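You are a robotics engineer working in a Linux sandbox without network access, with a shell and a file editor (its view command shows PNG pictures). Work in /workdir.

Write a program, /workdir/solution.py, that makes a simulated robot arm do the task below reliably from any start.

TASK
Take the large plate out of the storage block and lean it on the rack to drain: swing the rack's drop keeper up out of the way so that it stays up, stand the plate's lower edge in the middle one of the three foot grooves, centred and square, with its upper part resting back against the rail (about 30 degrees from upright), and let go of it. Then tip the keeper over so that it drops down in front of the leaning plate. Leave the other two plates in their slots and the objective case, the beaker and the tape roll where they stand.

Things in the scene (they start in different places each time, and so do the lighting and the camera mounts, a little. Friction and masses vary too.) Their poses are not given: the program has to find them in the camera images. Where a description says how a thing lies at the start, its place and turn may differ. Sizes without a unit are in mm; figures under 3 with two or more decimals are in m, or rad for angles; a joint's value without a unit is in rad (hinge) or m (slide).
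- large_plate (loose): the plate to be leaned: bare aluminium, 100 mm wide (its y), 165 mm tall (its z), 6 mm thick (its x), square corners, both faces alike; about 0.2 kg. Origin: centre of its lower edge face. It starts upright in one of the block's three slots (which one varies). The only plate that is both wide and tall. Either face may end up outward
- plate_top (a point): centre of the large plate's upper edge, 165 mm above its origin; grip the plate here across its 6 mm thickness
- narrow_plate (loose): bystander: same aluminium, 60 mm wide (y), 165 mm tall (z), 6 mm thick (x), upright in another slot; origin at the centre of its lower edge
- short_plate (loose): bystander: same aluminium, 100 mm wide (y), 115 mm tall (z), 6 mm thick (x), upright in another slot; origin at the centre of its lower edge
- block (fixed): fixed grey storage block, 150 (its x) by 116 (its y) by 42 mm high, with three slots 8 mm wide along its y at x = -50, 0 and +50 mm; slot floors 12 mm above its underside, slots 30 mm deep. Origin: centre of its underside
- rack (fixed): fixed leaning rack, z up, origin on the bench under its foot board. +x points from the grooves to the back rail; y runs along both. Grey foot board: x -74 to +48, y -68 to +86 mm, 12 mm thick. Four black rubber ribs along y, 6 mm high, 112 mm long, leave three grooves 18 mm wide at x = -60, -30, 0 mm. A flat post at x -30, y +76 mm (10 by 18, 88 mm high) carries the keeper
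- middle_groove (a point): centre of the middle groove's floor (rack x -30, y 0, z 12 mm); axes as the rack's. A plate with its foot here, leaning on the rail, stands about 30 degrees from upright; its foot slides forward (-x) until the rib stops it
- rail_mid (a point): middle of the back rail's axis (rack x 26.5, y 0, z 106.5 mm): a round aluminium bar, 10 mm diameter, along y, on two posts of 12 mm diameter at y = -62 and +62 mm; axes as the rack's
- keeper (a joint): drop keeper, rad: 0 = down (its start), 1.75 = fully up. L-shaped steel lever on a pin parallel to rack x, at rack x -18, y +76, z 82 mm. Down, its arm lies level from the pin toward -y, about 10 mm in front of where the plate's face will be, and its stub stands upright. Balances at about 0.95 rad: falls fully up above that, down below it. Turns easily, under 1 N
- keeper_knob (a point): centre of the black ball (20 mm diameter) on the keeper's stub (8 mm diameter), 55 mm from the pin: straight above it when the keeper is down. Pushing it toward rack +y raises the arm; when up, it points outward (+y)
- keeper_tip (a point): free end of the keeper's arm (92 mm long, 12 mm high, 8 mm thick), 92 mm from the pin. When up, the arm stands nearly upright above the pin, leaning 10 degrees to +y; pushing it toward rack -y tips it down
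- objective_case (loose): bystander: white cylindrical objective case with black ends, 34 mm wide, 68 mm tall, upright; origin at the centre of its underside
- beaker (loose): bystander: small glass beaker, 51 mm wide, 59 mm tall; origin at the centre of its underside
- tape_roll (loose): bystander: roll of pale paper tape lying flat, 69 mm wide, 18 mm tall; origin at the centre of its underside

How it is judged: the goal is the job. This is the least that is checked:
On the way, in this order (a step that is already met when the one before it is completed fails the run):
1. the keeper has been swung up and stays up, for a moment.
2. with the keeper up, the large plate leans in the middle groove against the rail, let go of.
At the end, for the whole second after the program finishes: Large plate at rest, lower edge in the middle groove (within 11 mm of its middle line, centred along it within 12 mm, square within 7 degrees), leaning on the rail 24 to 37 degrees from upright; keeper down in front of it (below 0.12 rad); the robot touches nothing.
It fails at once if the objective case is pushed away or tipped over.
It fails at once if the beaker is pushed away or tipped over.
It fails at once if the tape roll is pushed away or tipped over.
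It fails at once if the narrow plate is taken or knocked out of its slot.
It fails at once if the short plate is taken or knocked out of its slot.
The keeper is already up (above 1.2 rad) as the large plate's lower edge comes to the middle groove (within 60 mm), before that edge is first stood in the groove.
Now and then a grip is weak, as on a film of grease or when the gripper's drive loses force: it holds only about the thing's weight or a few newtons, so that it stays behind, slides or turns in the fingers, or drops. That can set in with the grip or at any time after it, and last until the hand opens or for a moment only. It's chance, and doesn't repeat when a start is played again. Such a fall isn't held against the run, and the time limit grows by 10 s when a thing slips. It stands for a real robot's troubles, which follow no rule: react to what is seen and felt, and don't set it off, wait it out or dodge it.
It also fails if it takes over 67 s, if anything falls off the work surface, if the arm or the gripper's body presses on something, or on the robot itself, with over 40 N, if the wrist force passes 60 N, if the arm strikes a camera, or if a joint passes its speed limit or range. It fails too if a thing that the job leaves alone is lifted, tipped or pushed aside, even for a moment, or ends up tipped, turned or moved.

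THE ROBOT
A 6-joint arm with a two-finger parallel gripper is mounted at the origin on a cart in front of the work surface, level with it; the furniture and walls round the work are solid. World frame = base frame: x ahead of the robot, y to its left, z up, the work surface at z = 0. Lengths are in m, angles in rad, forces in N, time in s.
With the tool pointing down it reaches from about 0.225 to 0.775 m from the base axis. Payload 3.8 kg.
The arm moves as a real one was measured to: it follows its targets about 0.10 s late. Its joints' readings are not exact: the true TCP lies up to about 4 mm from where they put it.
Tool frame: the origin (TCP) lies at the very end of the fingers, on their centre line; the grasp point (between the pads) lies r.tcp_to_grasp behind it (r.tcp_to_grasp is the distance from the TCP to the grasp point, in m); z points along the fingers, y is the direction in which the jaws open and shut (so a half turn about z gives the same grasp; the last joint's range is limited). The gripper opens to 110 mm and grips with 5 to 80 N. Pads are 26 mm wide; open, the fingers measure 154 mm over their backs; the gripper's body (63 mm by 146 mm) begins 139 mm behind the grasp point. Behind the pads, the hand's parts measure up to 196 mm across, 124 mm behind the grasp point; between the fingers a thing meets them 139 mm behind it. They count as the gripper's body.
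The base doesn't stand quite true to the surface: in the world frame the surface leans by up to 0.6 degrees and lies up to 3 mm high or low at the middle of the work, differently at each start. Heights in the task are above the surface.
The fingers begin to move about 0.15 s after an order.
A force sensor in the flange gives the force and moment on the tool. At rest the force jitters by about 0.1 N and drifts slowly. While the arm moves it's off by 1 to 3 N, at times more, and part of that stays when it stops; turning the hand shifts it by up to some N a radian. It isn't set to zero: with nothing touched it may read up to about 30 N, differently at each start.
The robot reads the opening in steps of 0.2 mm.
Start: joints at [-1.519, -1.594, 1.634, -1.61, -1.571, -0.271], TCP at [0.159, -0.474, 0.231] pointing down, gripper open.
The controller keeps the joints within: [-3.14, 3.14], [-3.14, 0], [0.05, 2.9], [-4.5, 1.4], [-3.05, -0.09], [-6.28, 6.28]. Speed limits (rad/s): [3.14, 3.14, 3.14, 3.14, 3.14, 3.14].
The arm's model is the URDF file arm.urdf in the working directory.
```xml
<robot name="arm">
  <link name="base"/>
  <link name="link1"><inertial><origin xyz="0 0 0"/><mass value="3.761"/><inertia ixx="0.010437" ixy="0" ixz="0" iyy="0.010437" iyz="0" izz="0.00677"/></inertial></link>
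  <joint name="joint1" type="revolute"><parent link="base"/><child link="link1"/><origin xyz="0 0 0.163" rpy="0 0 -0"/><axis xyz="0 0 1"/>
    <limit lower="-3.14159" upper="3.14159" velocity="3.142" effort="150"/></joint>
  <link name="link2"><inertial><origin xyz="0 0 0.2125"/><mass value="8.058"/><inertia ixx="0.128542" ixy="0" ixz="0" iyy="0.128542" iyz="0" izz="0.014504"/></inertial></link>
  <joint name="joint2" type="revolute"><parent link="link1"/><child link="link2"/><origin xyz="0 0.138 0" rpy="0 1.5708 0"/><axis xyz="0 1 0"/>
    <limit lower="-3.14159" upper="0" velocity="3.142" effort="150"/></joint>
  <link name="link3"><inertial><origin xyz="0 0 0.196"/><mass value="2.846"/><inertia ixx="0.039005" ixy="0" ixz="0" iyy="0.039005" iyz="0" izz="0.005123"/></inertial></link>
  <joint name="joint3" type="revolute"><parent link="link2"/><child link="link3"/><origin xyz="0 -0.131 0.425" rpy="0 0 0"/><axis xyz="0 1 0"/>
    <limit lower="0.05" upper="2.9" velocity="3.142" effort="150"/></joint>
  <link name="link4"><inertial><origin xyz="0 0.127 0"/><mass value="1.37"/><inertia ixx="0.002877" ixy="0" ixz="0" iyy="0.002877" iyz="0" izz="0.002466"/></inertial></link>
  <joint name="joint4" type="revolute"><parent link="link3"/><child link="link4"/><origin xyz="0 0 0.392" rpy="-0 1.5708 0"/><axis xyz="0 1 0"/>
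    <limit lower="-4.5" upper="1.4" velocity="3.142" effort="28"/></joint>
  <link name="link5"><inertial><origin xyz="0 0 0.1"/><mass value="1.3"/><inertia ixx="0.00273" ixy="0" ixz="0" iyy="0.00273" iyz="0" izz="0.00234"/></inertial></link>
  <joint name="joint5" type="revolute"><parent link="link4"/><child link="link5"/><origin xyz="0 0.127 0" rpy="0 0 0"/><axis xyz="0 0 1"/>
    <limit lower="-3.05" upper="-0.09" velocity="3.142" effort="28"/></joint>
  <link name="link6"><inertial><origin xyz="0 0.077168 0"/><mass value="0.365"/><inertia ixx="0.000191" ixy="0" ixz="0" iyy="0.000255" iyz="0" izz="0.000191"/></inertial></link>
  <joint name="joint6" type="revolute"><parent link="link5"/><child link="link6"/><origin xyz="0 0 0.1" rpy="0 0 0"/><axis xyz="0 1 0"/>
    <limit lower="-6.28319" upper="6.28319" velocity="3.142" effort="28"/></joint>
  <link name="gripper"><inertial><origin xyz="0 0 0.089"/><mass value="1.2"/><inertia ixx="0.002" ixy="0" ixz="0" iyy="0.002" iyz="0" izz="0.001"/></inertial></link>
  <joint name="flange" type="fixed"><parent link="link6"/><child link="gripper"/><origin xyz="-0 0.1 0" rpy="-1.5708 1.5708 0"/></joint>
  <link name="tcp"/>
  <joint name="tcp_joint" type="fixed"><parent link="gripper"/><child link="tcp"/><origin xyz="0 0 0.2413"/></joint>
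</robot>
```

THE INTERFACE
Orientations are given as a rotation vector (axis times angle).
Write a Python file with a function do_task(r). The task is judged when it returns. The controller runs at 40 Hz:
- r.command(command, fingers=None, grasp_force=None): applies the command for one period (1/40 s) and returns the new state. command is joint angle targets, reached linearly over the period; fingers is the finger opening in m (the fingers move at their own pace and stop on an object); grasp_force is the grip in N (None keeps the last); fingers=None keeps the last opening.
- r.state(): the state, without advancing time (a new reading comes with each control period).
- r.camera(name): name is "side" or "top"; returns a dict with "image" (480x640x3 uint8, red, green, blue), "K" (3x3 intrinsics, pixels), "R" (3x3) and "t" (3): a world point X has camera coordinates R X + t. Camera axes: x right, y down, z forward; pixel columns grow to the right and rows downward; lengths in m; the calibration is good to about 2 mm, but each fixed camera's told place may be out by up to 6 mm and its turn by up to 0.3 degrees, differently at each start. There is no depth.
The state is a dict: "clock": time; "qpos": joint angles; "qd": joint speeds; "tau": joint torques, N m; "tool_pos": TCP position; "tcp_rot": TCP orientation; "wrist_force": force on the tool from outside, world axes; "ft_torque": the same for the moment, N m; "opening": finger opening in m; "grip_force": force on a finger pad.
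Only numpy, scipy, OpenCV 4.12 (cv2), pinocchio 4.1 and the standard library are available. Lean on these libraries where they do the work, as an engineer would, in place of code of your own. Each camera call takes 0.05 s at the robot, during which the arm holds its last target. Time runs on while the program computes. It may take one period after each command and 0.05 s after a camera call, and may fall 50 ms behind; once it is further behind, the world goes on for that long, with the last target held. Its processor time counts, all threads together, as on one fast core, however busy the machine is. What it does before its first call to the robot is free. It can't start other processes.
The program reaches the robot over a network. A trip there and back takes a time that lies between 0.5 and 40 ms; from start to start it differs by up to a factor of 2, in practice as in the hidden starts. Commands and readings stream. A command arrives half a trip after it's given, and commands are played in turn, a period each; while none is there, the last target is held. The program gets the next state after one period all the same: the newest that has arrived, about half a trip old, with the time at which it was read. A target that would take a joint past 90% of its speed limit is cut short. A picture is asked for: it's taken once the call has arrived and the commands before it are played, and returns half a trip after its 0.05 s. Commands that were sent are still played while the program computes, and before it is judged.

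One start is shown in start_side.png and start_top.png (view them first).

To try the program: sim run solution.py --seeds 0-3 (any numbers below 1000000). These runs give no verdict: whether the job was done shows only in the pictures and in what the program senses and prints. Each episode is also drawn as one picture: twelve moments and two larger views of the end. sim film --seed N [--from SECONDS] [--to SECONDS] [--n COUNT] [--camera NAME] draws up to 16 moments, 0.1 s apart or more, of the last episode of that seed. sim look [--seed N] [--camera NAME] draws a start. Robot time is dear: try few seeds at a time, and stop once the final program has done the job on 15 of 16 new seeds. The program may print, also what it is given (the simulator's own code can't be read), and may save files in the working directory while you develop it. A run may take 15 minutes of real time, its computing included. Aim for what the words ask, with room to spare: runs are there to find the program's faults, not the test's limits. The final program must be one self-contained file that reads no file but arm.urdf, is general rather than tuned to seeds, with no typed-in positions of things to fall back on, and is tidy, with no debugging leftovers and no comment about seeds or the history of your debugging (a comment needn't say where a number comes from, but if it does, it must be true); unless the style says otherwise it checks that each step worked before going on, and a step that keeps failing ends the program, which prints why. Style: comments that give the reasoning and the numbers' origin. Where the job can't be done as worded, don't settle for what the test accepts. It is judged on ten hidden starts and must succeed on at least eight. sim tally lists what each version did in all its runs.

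View /workdir/start_side.png

View /workdir/start_top.png

```bash
cd /workdir; ls -la; sim --help; sim run --help; sim look --help; sim film --help; nproc; python3 -c "import matplotlib"
```

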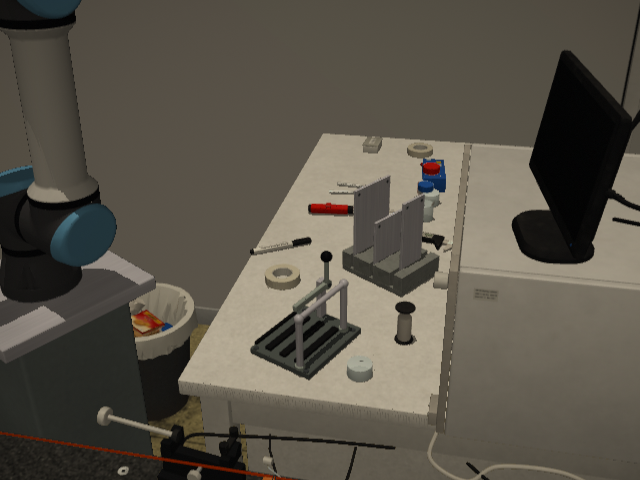

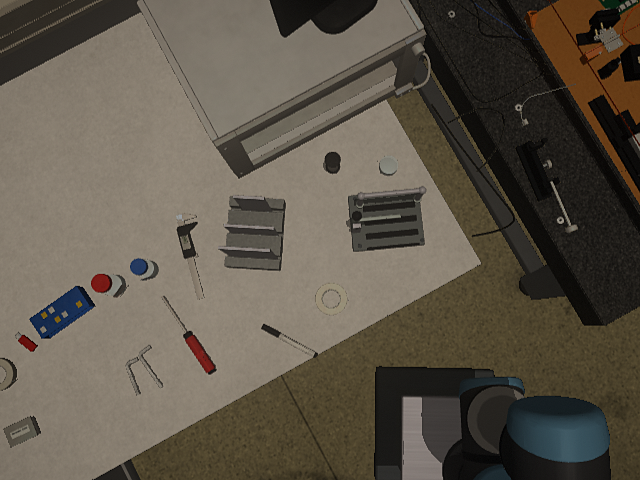

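```text
total 748
drwxr-xr-x  3 agent agent   4096 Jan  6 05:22 .
drwxr-xr-x 23 root  root    4096 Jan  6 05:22 ..
-rw-r--r--  1 agent agent   2853 Jan  1  1970 arm.urdf
drwxr-xr-x  2 agent agent   4096 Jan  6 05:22 pics
-rw-r--r--  1 agent agent 305780 Jan  1  1970 start_side.png
-rw-r--r--  1 agent agent 441444 Jan  1  1970 start_top.png
usage: sim [-h] {run,look,film,tally} ...

positional arguments:
  {run,look,film,tally}

options:
  -h, --help            show this help message and exit
usage: sim run [-h] [--seeds SEEDS] [--film] program

positional arguments:
  program

options:
  -h, --help     show this help message and exit
  --seeds SEEDS
  --film
usage: sim look [-h] [--seed SEED] [--camera CAMERA]

options:
  -h, --help       show this help message and exit
  --seed SEED
  --camera CAMERA
usage: sim film [-h] [--seed SEED] [--from START] [--to STOP] [--n N]
                [--camera CAMERA]

options:
  -h, --help       show this help message and exit
  --seed SEED
  --from START
  --to STOP
  --n N
  --camera CAMERA
4
Traceback (most recent call last):
  File "<string>", line 1, in <module>
    import matplotlib
ModuleNotFoundError: No module named 'matplotlib'
```

```bash
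cd /workdir; mkdir -p dev/data; cat > dev/cap.py <<'E'
import numpy as np, pickle, time, os, glob
def do_task(r):
    s=r.state()
    d={n:r.camera(n) for n in("side","top")}
    d['side2']=r.camera('side'); d['top2']=r.camera('top')
    d['s']=s
    n=len(glob.glob('/workdir/dev/data/c*.pkl'))
    pickle.dump(d,open('/workdir/dev/data/c%d_%d.pkl'%(int(time.time()*1000),os.getpid()),'wb'))
    np.set_printoptions(precision=4,suppress=True)
    print(r.tcp_to_grasp,s,[x for x in dir(r) if x[0]!='_'])
    for k in('side','top'):
        c=d[k];print(c['K'],c['R'],-c['R'].T@c['t'])
E
time sim run dev/cap.py --seeds 0-1; ls dev/data pics; sim look --seed 2; sim look --seed 2 --camera top
```

```text
seed 0: ran (1.5 s)
  peaks (forces smoothed over 0.04 s; joint_speed as a share of its limit): {'wrist_N': 0.03, 'joint_speed': 0.0}
  printed:
    0.0189 {'clock': 0.0, 'qpos': array([-1.5193, -1.5943,  1.6338, -1.6103, -1.5708, -0.2713]), 'qd': array([ 0.0007, -0.0006, -0.001 , -0.0002, -0.0009, -0.0002]), 'tau': array([ -0.0633, -23.139 , -24.5944,  -2.8752,  -0.0021,   0.0132]), 'tool_pos': array([ 0.1586, -0.4742,  0.2311]), 'tcp_rot': array([-1.8356, -2.5496,  0.    ]), 'wrist_force': array([  3.5131,   6.1719, -10.3009]), 'ft_torque': array([ 0.216 , -0.2197, -0.0567]), 'grip_force': 0.0, 'opening': 0.11051699999999999} ['PlanningError', 'camera', 'command', 'state', 'tcp_to_grasp']
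    [[740.3327   0.     316.4808]
     [  0.     740.3327 233.057 ]
     [  0.       0.       1.    ]] [[ 0.7444  0.6676 -0.0138]
     [ 0.3177 -0.3723 -0.872 ]
     [-0.5873  0.6448 -0.4892]] [ 1.2218 -0.5467  0.7708]
    [[673.556    0.     327.451 ]
     [  0.     673.556  242.2086]
     [  0.       0.       1.    ]] [[ 0.0026 -1.     -0.0036]
     [-0.992  -0.0022 -0.1261]
     [ 0.1261  0.0039 -0.992 ]] [0.3124 0.3162 1.4319]
seed 1: ran (1.51 s)
  peaks (forces smoothed over 0.04 s; joint_speed as a share of its limit): {'wrist_N': 0.03, 'joint_speed': 0.0}
  printed:
    0.0189 {'clock': 0.0, 'qpos': array([-1.5193, -1.5943,  1.6338, -1.6103, -1.5708, -0.2713]), 'qd': array([-0.0001,  0.0002, -0.0007, -0.0004,  0.0011,  0.0009]), 'tau': array([  0.2362, -23.4279, -24.5568,  -2.8551,   0.056 ,   0.0307]), 'tool_pos': array([ 0.1586, -0.4742,  0.2311]), 'tcp_rot': array([-1.8356, -2.5496,  0.    ]), 'wrist_force': array([ 0.7587, -6.2976, -2.6674]), 'ft_torque': array([-0.0656,  0.0026, -0.0056]), 'grip_force': 0.0, 'opening': 0.11051699999999999} ['PlanningError', 'camera', 'command', 'state', 'tcp_to_grasp']
    [[740.3327   0.     316.4808]
     [  0.     740.3327 233.057 ]
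     [  0.       0.       1.    ]] [[ 0.7306  0.6825 -0.0169]
     [ 0.3388 -0.384  -0.8589]
     [-0.5928  0.6219 -0.5118]] [ 1.2458 -0.5369  0.7901]
    [[673.556    0.     327.451 ]
     [  0.     673.556  242.2086]
     [  0.       0.       1.    ]] [[-0.0192 -0.9998  0.0054]
     [-0.9954  0.0186 -0.0937]
     [ 0.0936 -0.0072 -0.9956]] [0.3237 0.3143 1.4258]
2 run
dev/data:
c1799212958182_886.pkl
c1799212958217_887.pkl

pics:
picture: /workdir/pics/look_1.png
picture: /workdir/pics/look_2.png

real	0m4.709s
user	0m0.029s
sys	0m0.004s
```

```bash
cd /workdir; rm dev/data/*; cat > dev/cap.py <<'E'
import numpy as np, pickle, time, os, glob
def do_task(r):
    d={n:r.camera(n) for n in("side","top")}
    d['side2']=r.camera('side'); d['top2']=r.camera('top')
    pickle.dump(d,open('/workdir/dev/data/last.pkl','wb'))
E
for s in $(seq 0 15); do sim run dev/cap.py --seeds $s >/dev/null; mv dev/data/last.pkl dev/data/s$s.pkl; done
cat > dev/mont.py <<'E'
import pickle,cv2,numpy as np
for cam,(x0,x1,y0,y1) in dict(top=(170,490,100,360),side=(180,500,150,410)).items():
    ims=[pickle.load(open(f'dev/data/s{s}.pkl','rb'))[cam]['image'][y0:y1,x0:x1,::-1] for s in range(16)]
    m=np.vstack([np.hstack(ims[i*4:i*4+4]) for i in range(4)])
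    cv2.imwrite(f'dev/m_{cam}.png',cv2.resize(m,None,fx=1.4,fy=1.4,interpolation=cv2.INTER_CUBIC))
E
python3 dev/mont.py
```

View /workdir/dev/m_top.png

View /workdir/dev/m_side.png

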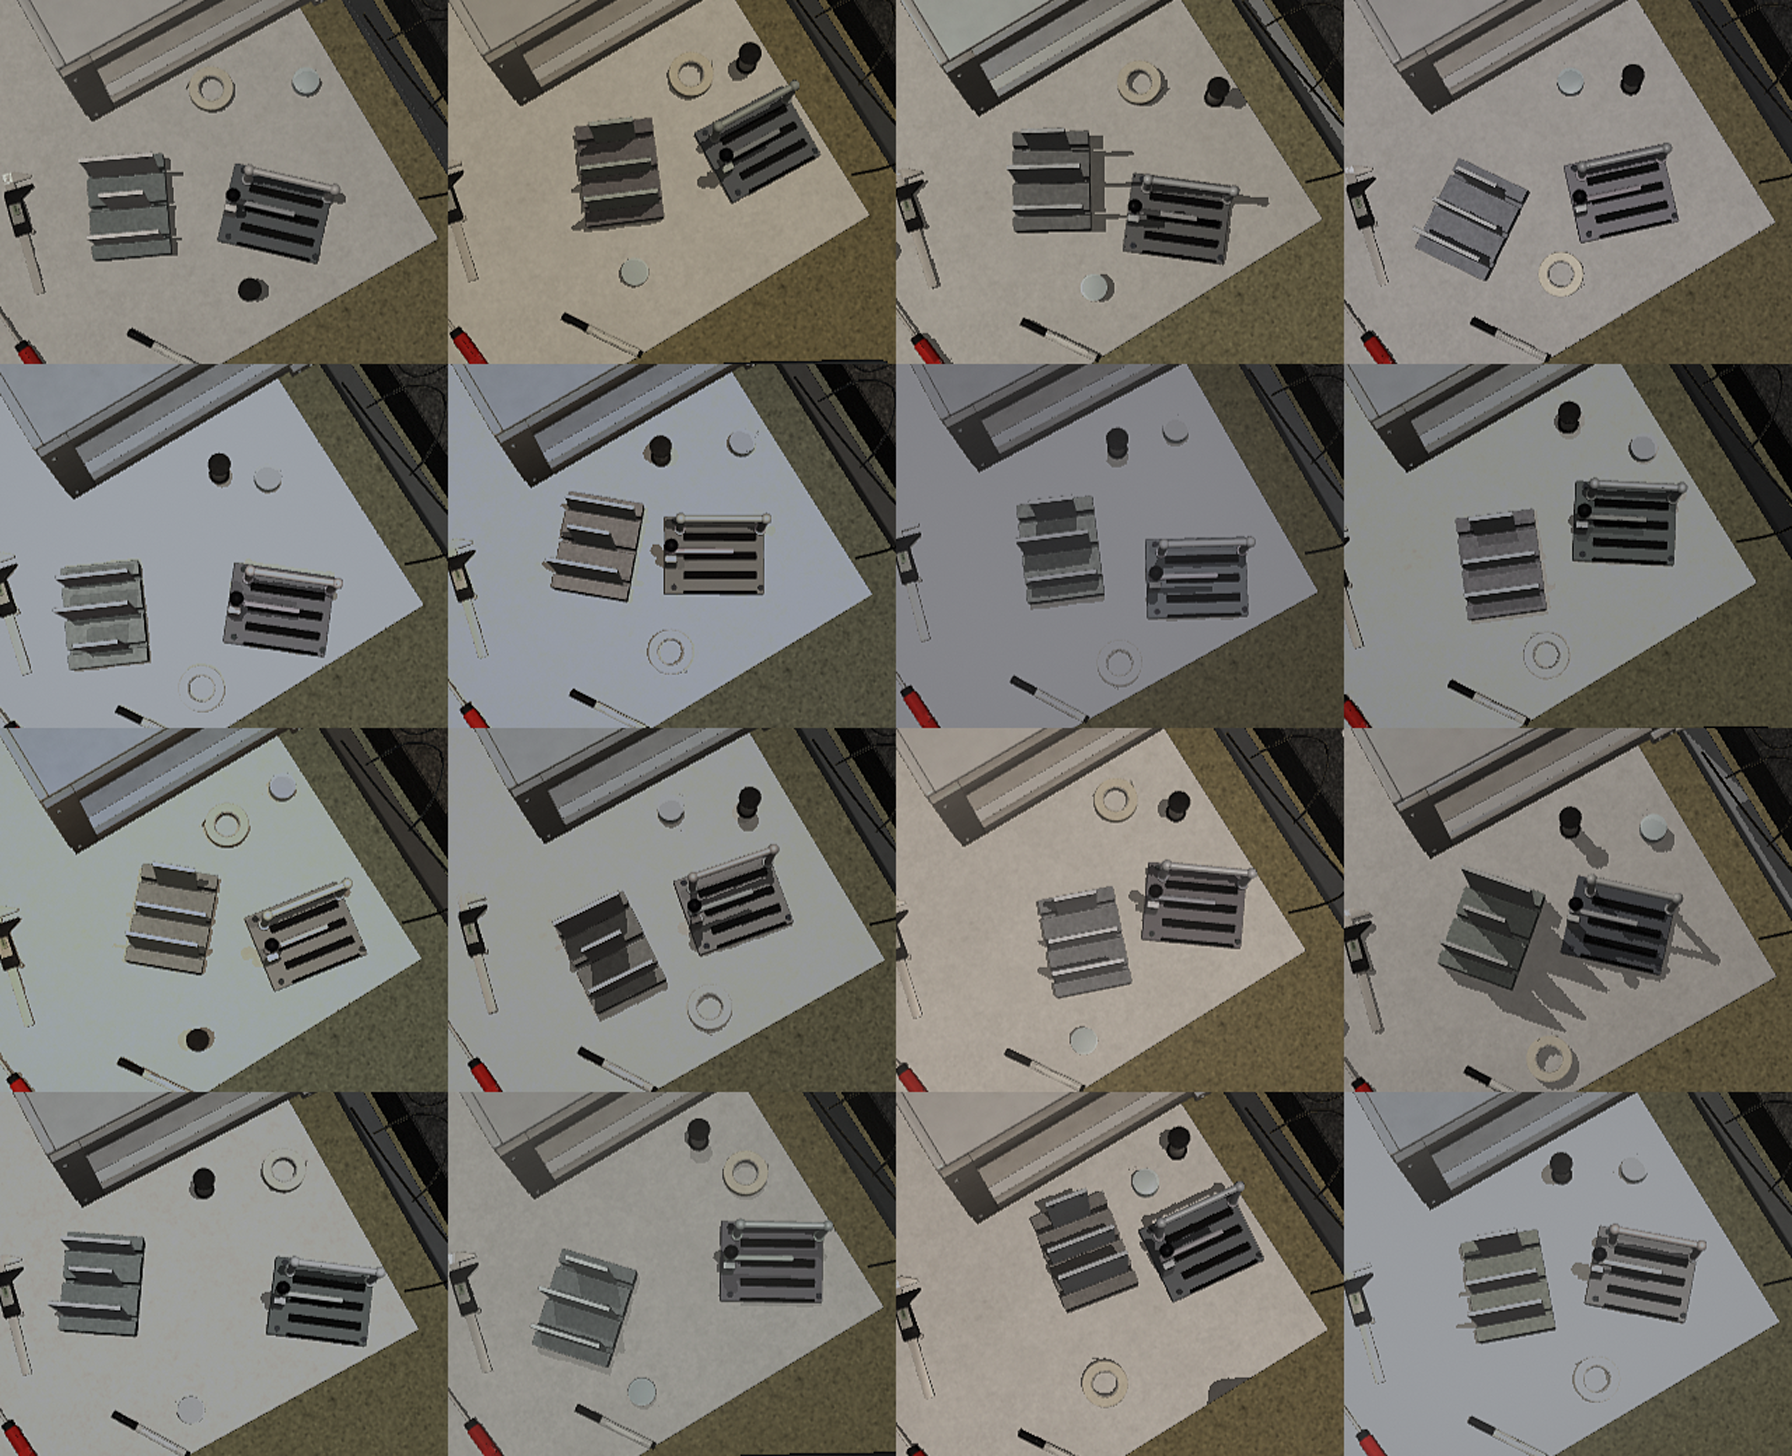

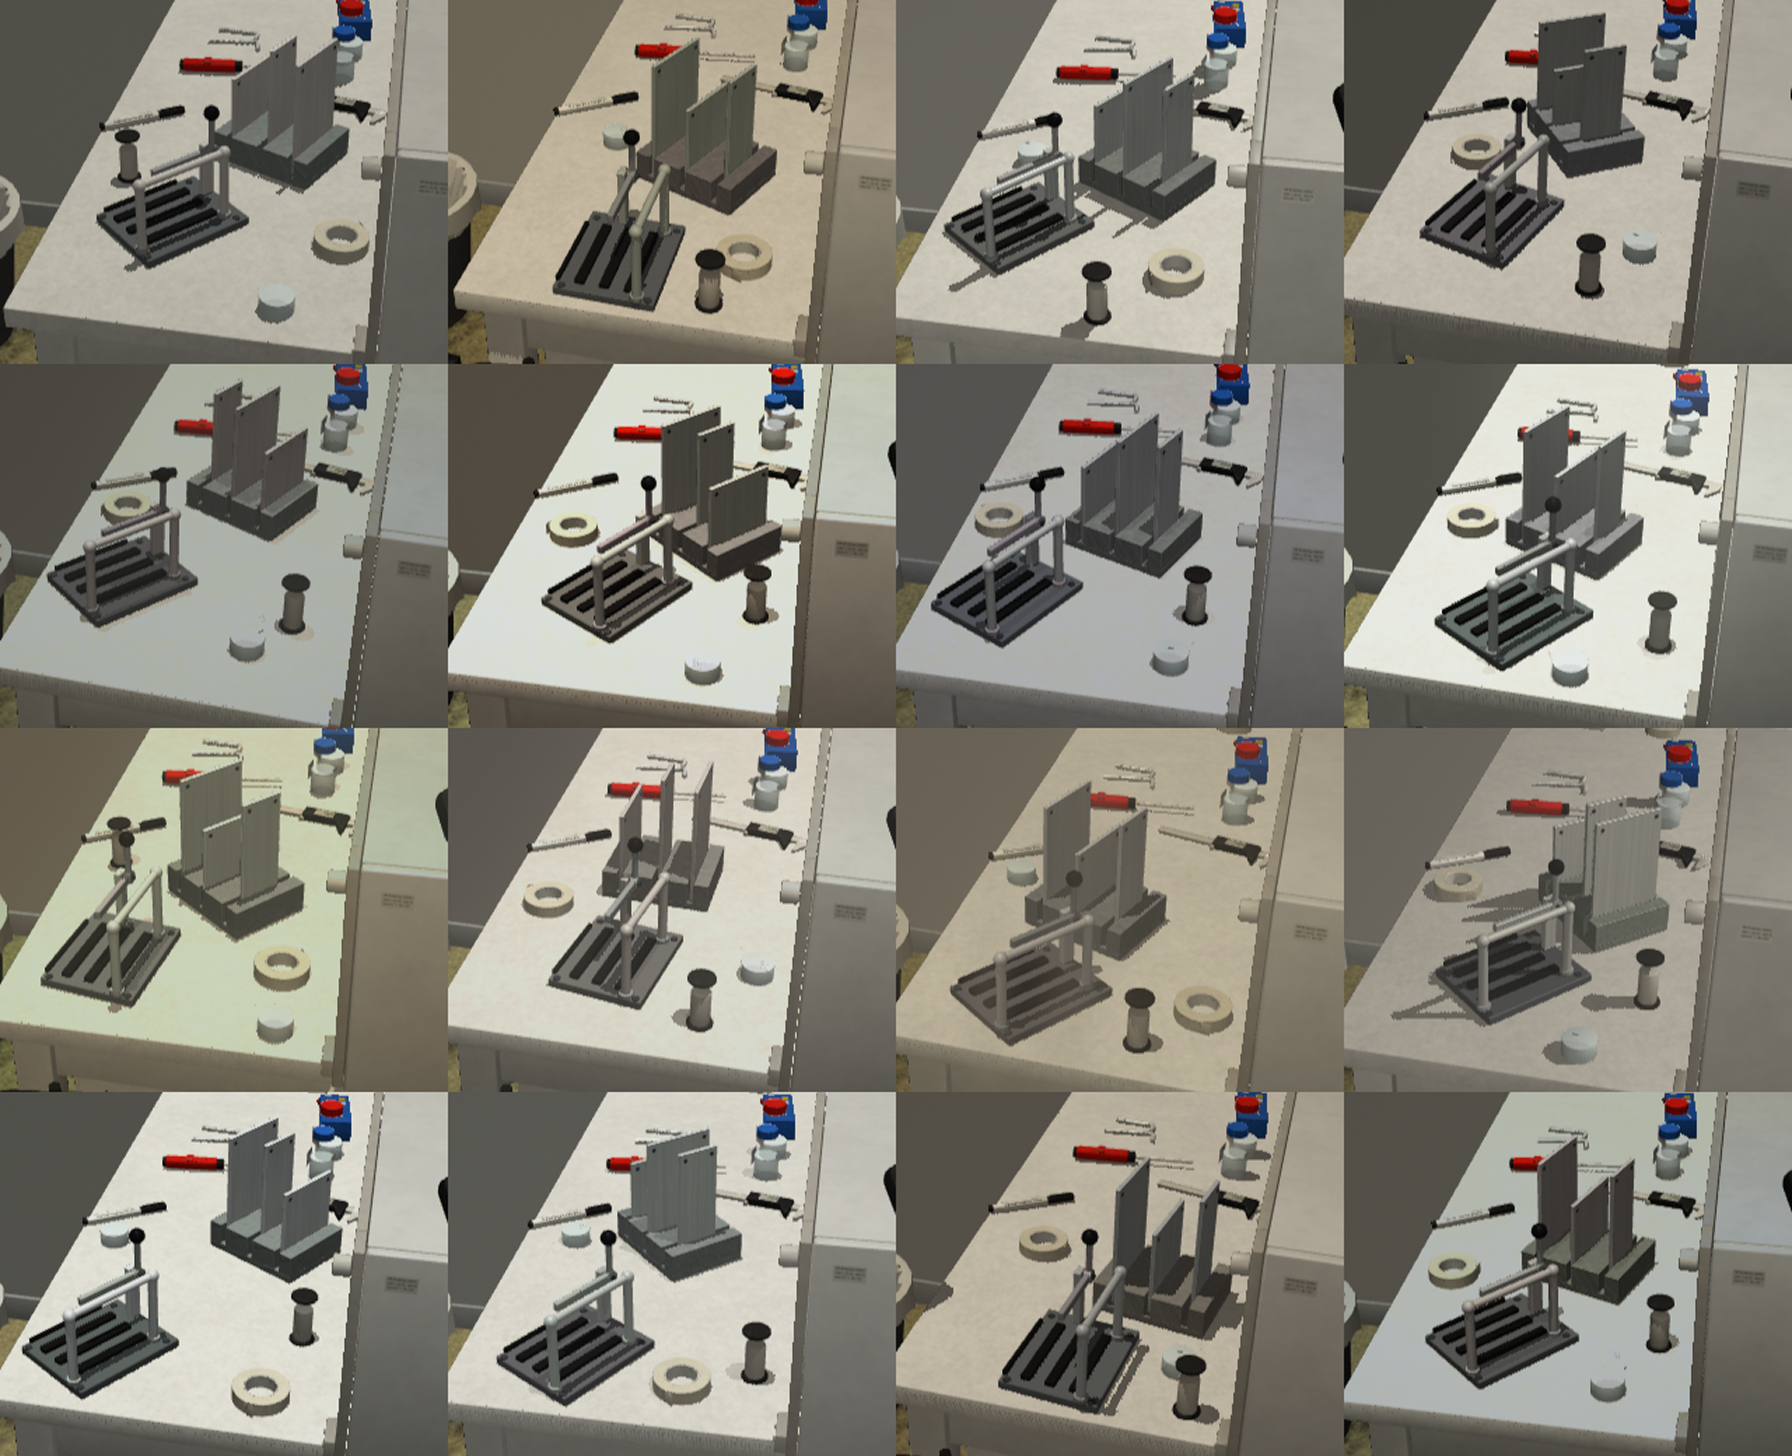

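```bash
cd /workdir; cat > dev/zoom.py <<'E'
import pickle,cv2,numpy as np,sys
rows=[]
for s in map(int,sys.argv[1:]):
    d=pickle.load(open(f'dev/data/s{s}.pkl','rb'))
    a=d['top']['image'][150:310,200:450,::-1]; b=d['side']['image'][160:390,210:460,::-1]
    a=np.vstack([a,np.zeros((70,250,3),np.uint8)])
    rows.append(np.hstack([a,b]))
    print(np.std(d['top']['image'].astype(float)-d['top2']['image']))
cv2.imwrite('dev/z.png',cv2.resize(np.vstack(rows),None,fx=4,fy=4,interpolation=cv2.INTER_CUBIC))
E
python3 dev/zoom.py 5 14
```

View /workdir/dev/z.png

```text
1.0922728711764327
1.0814871368424241
```

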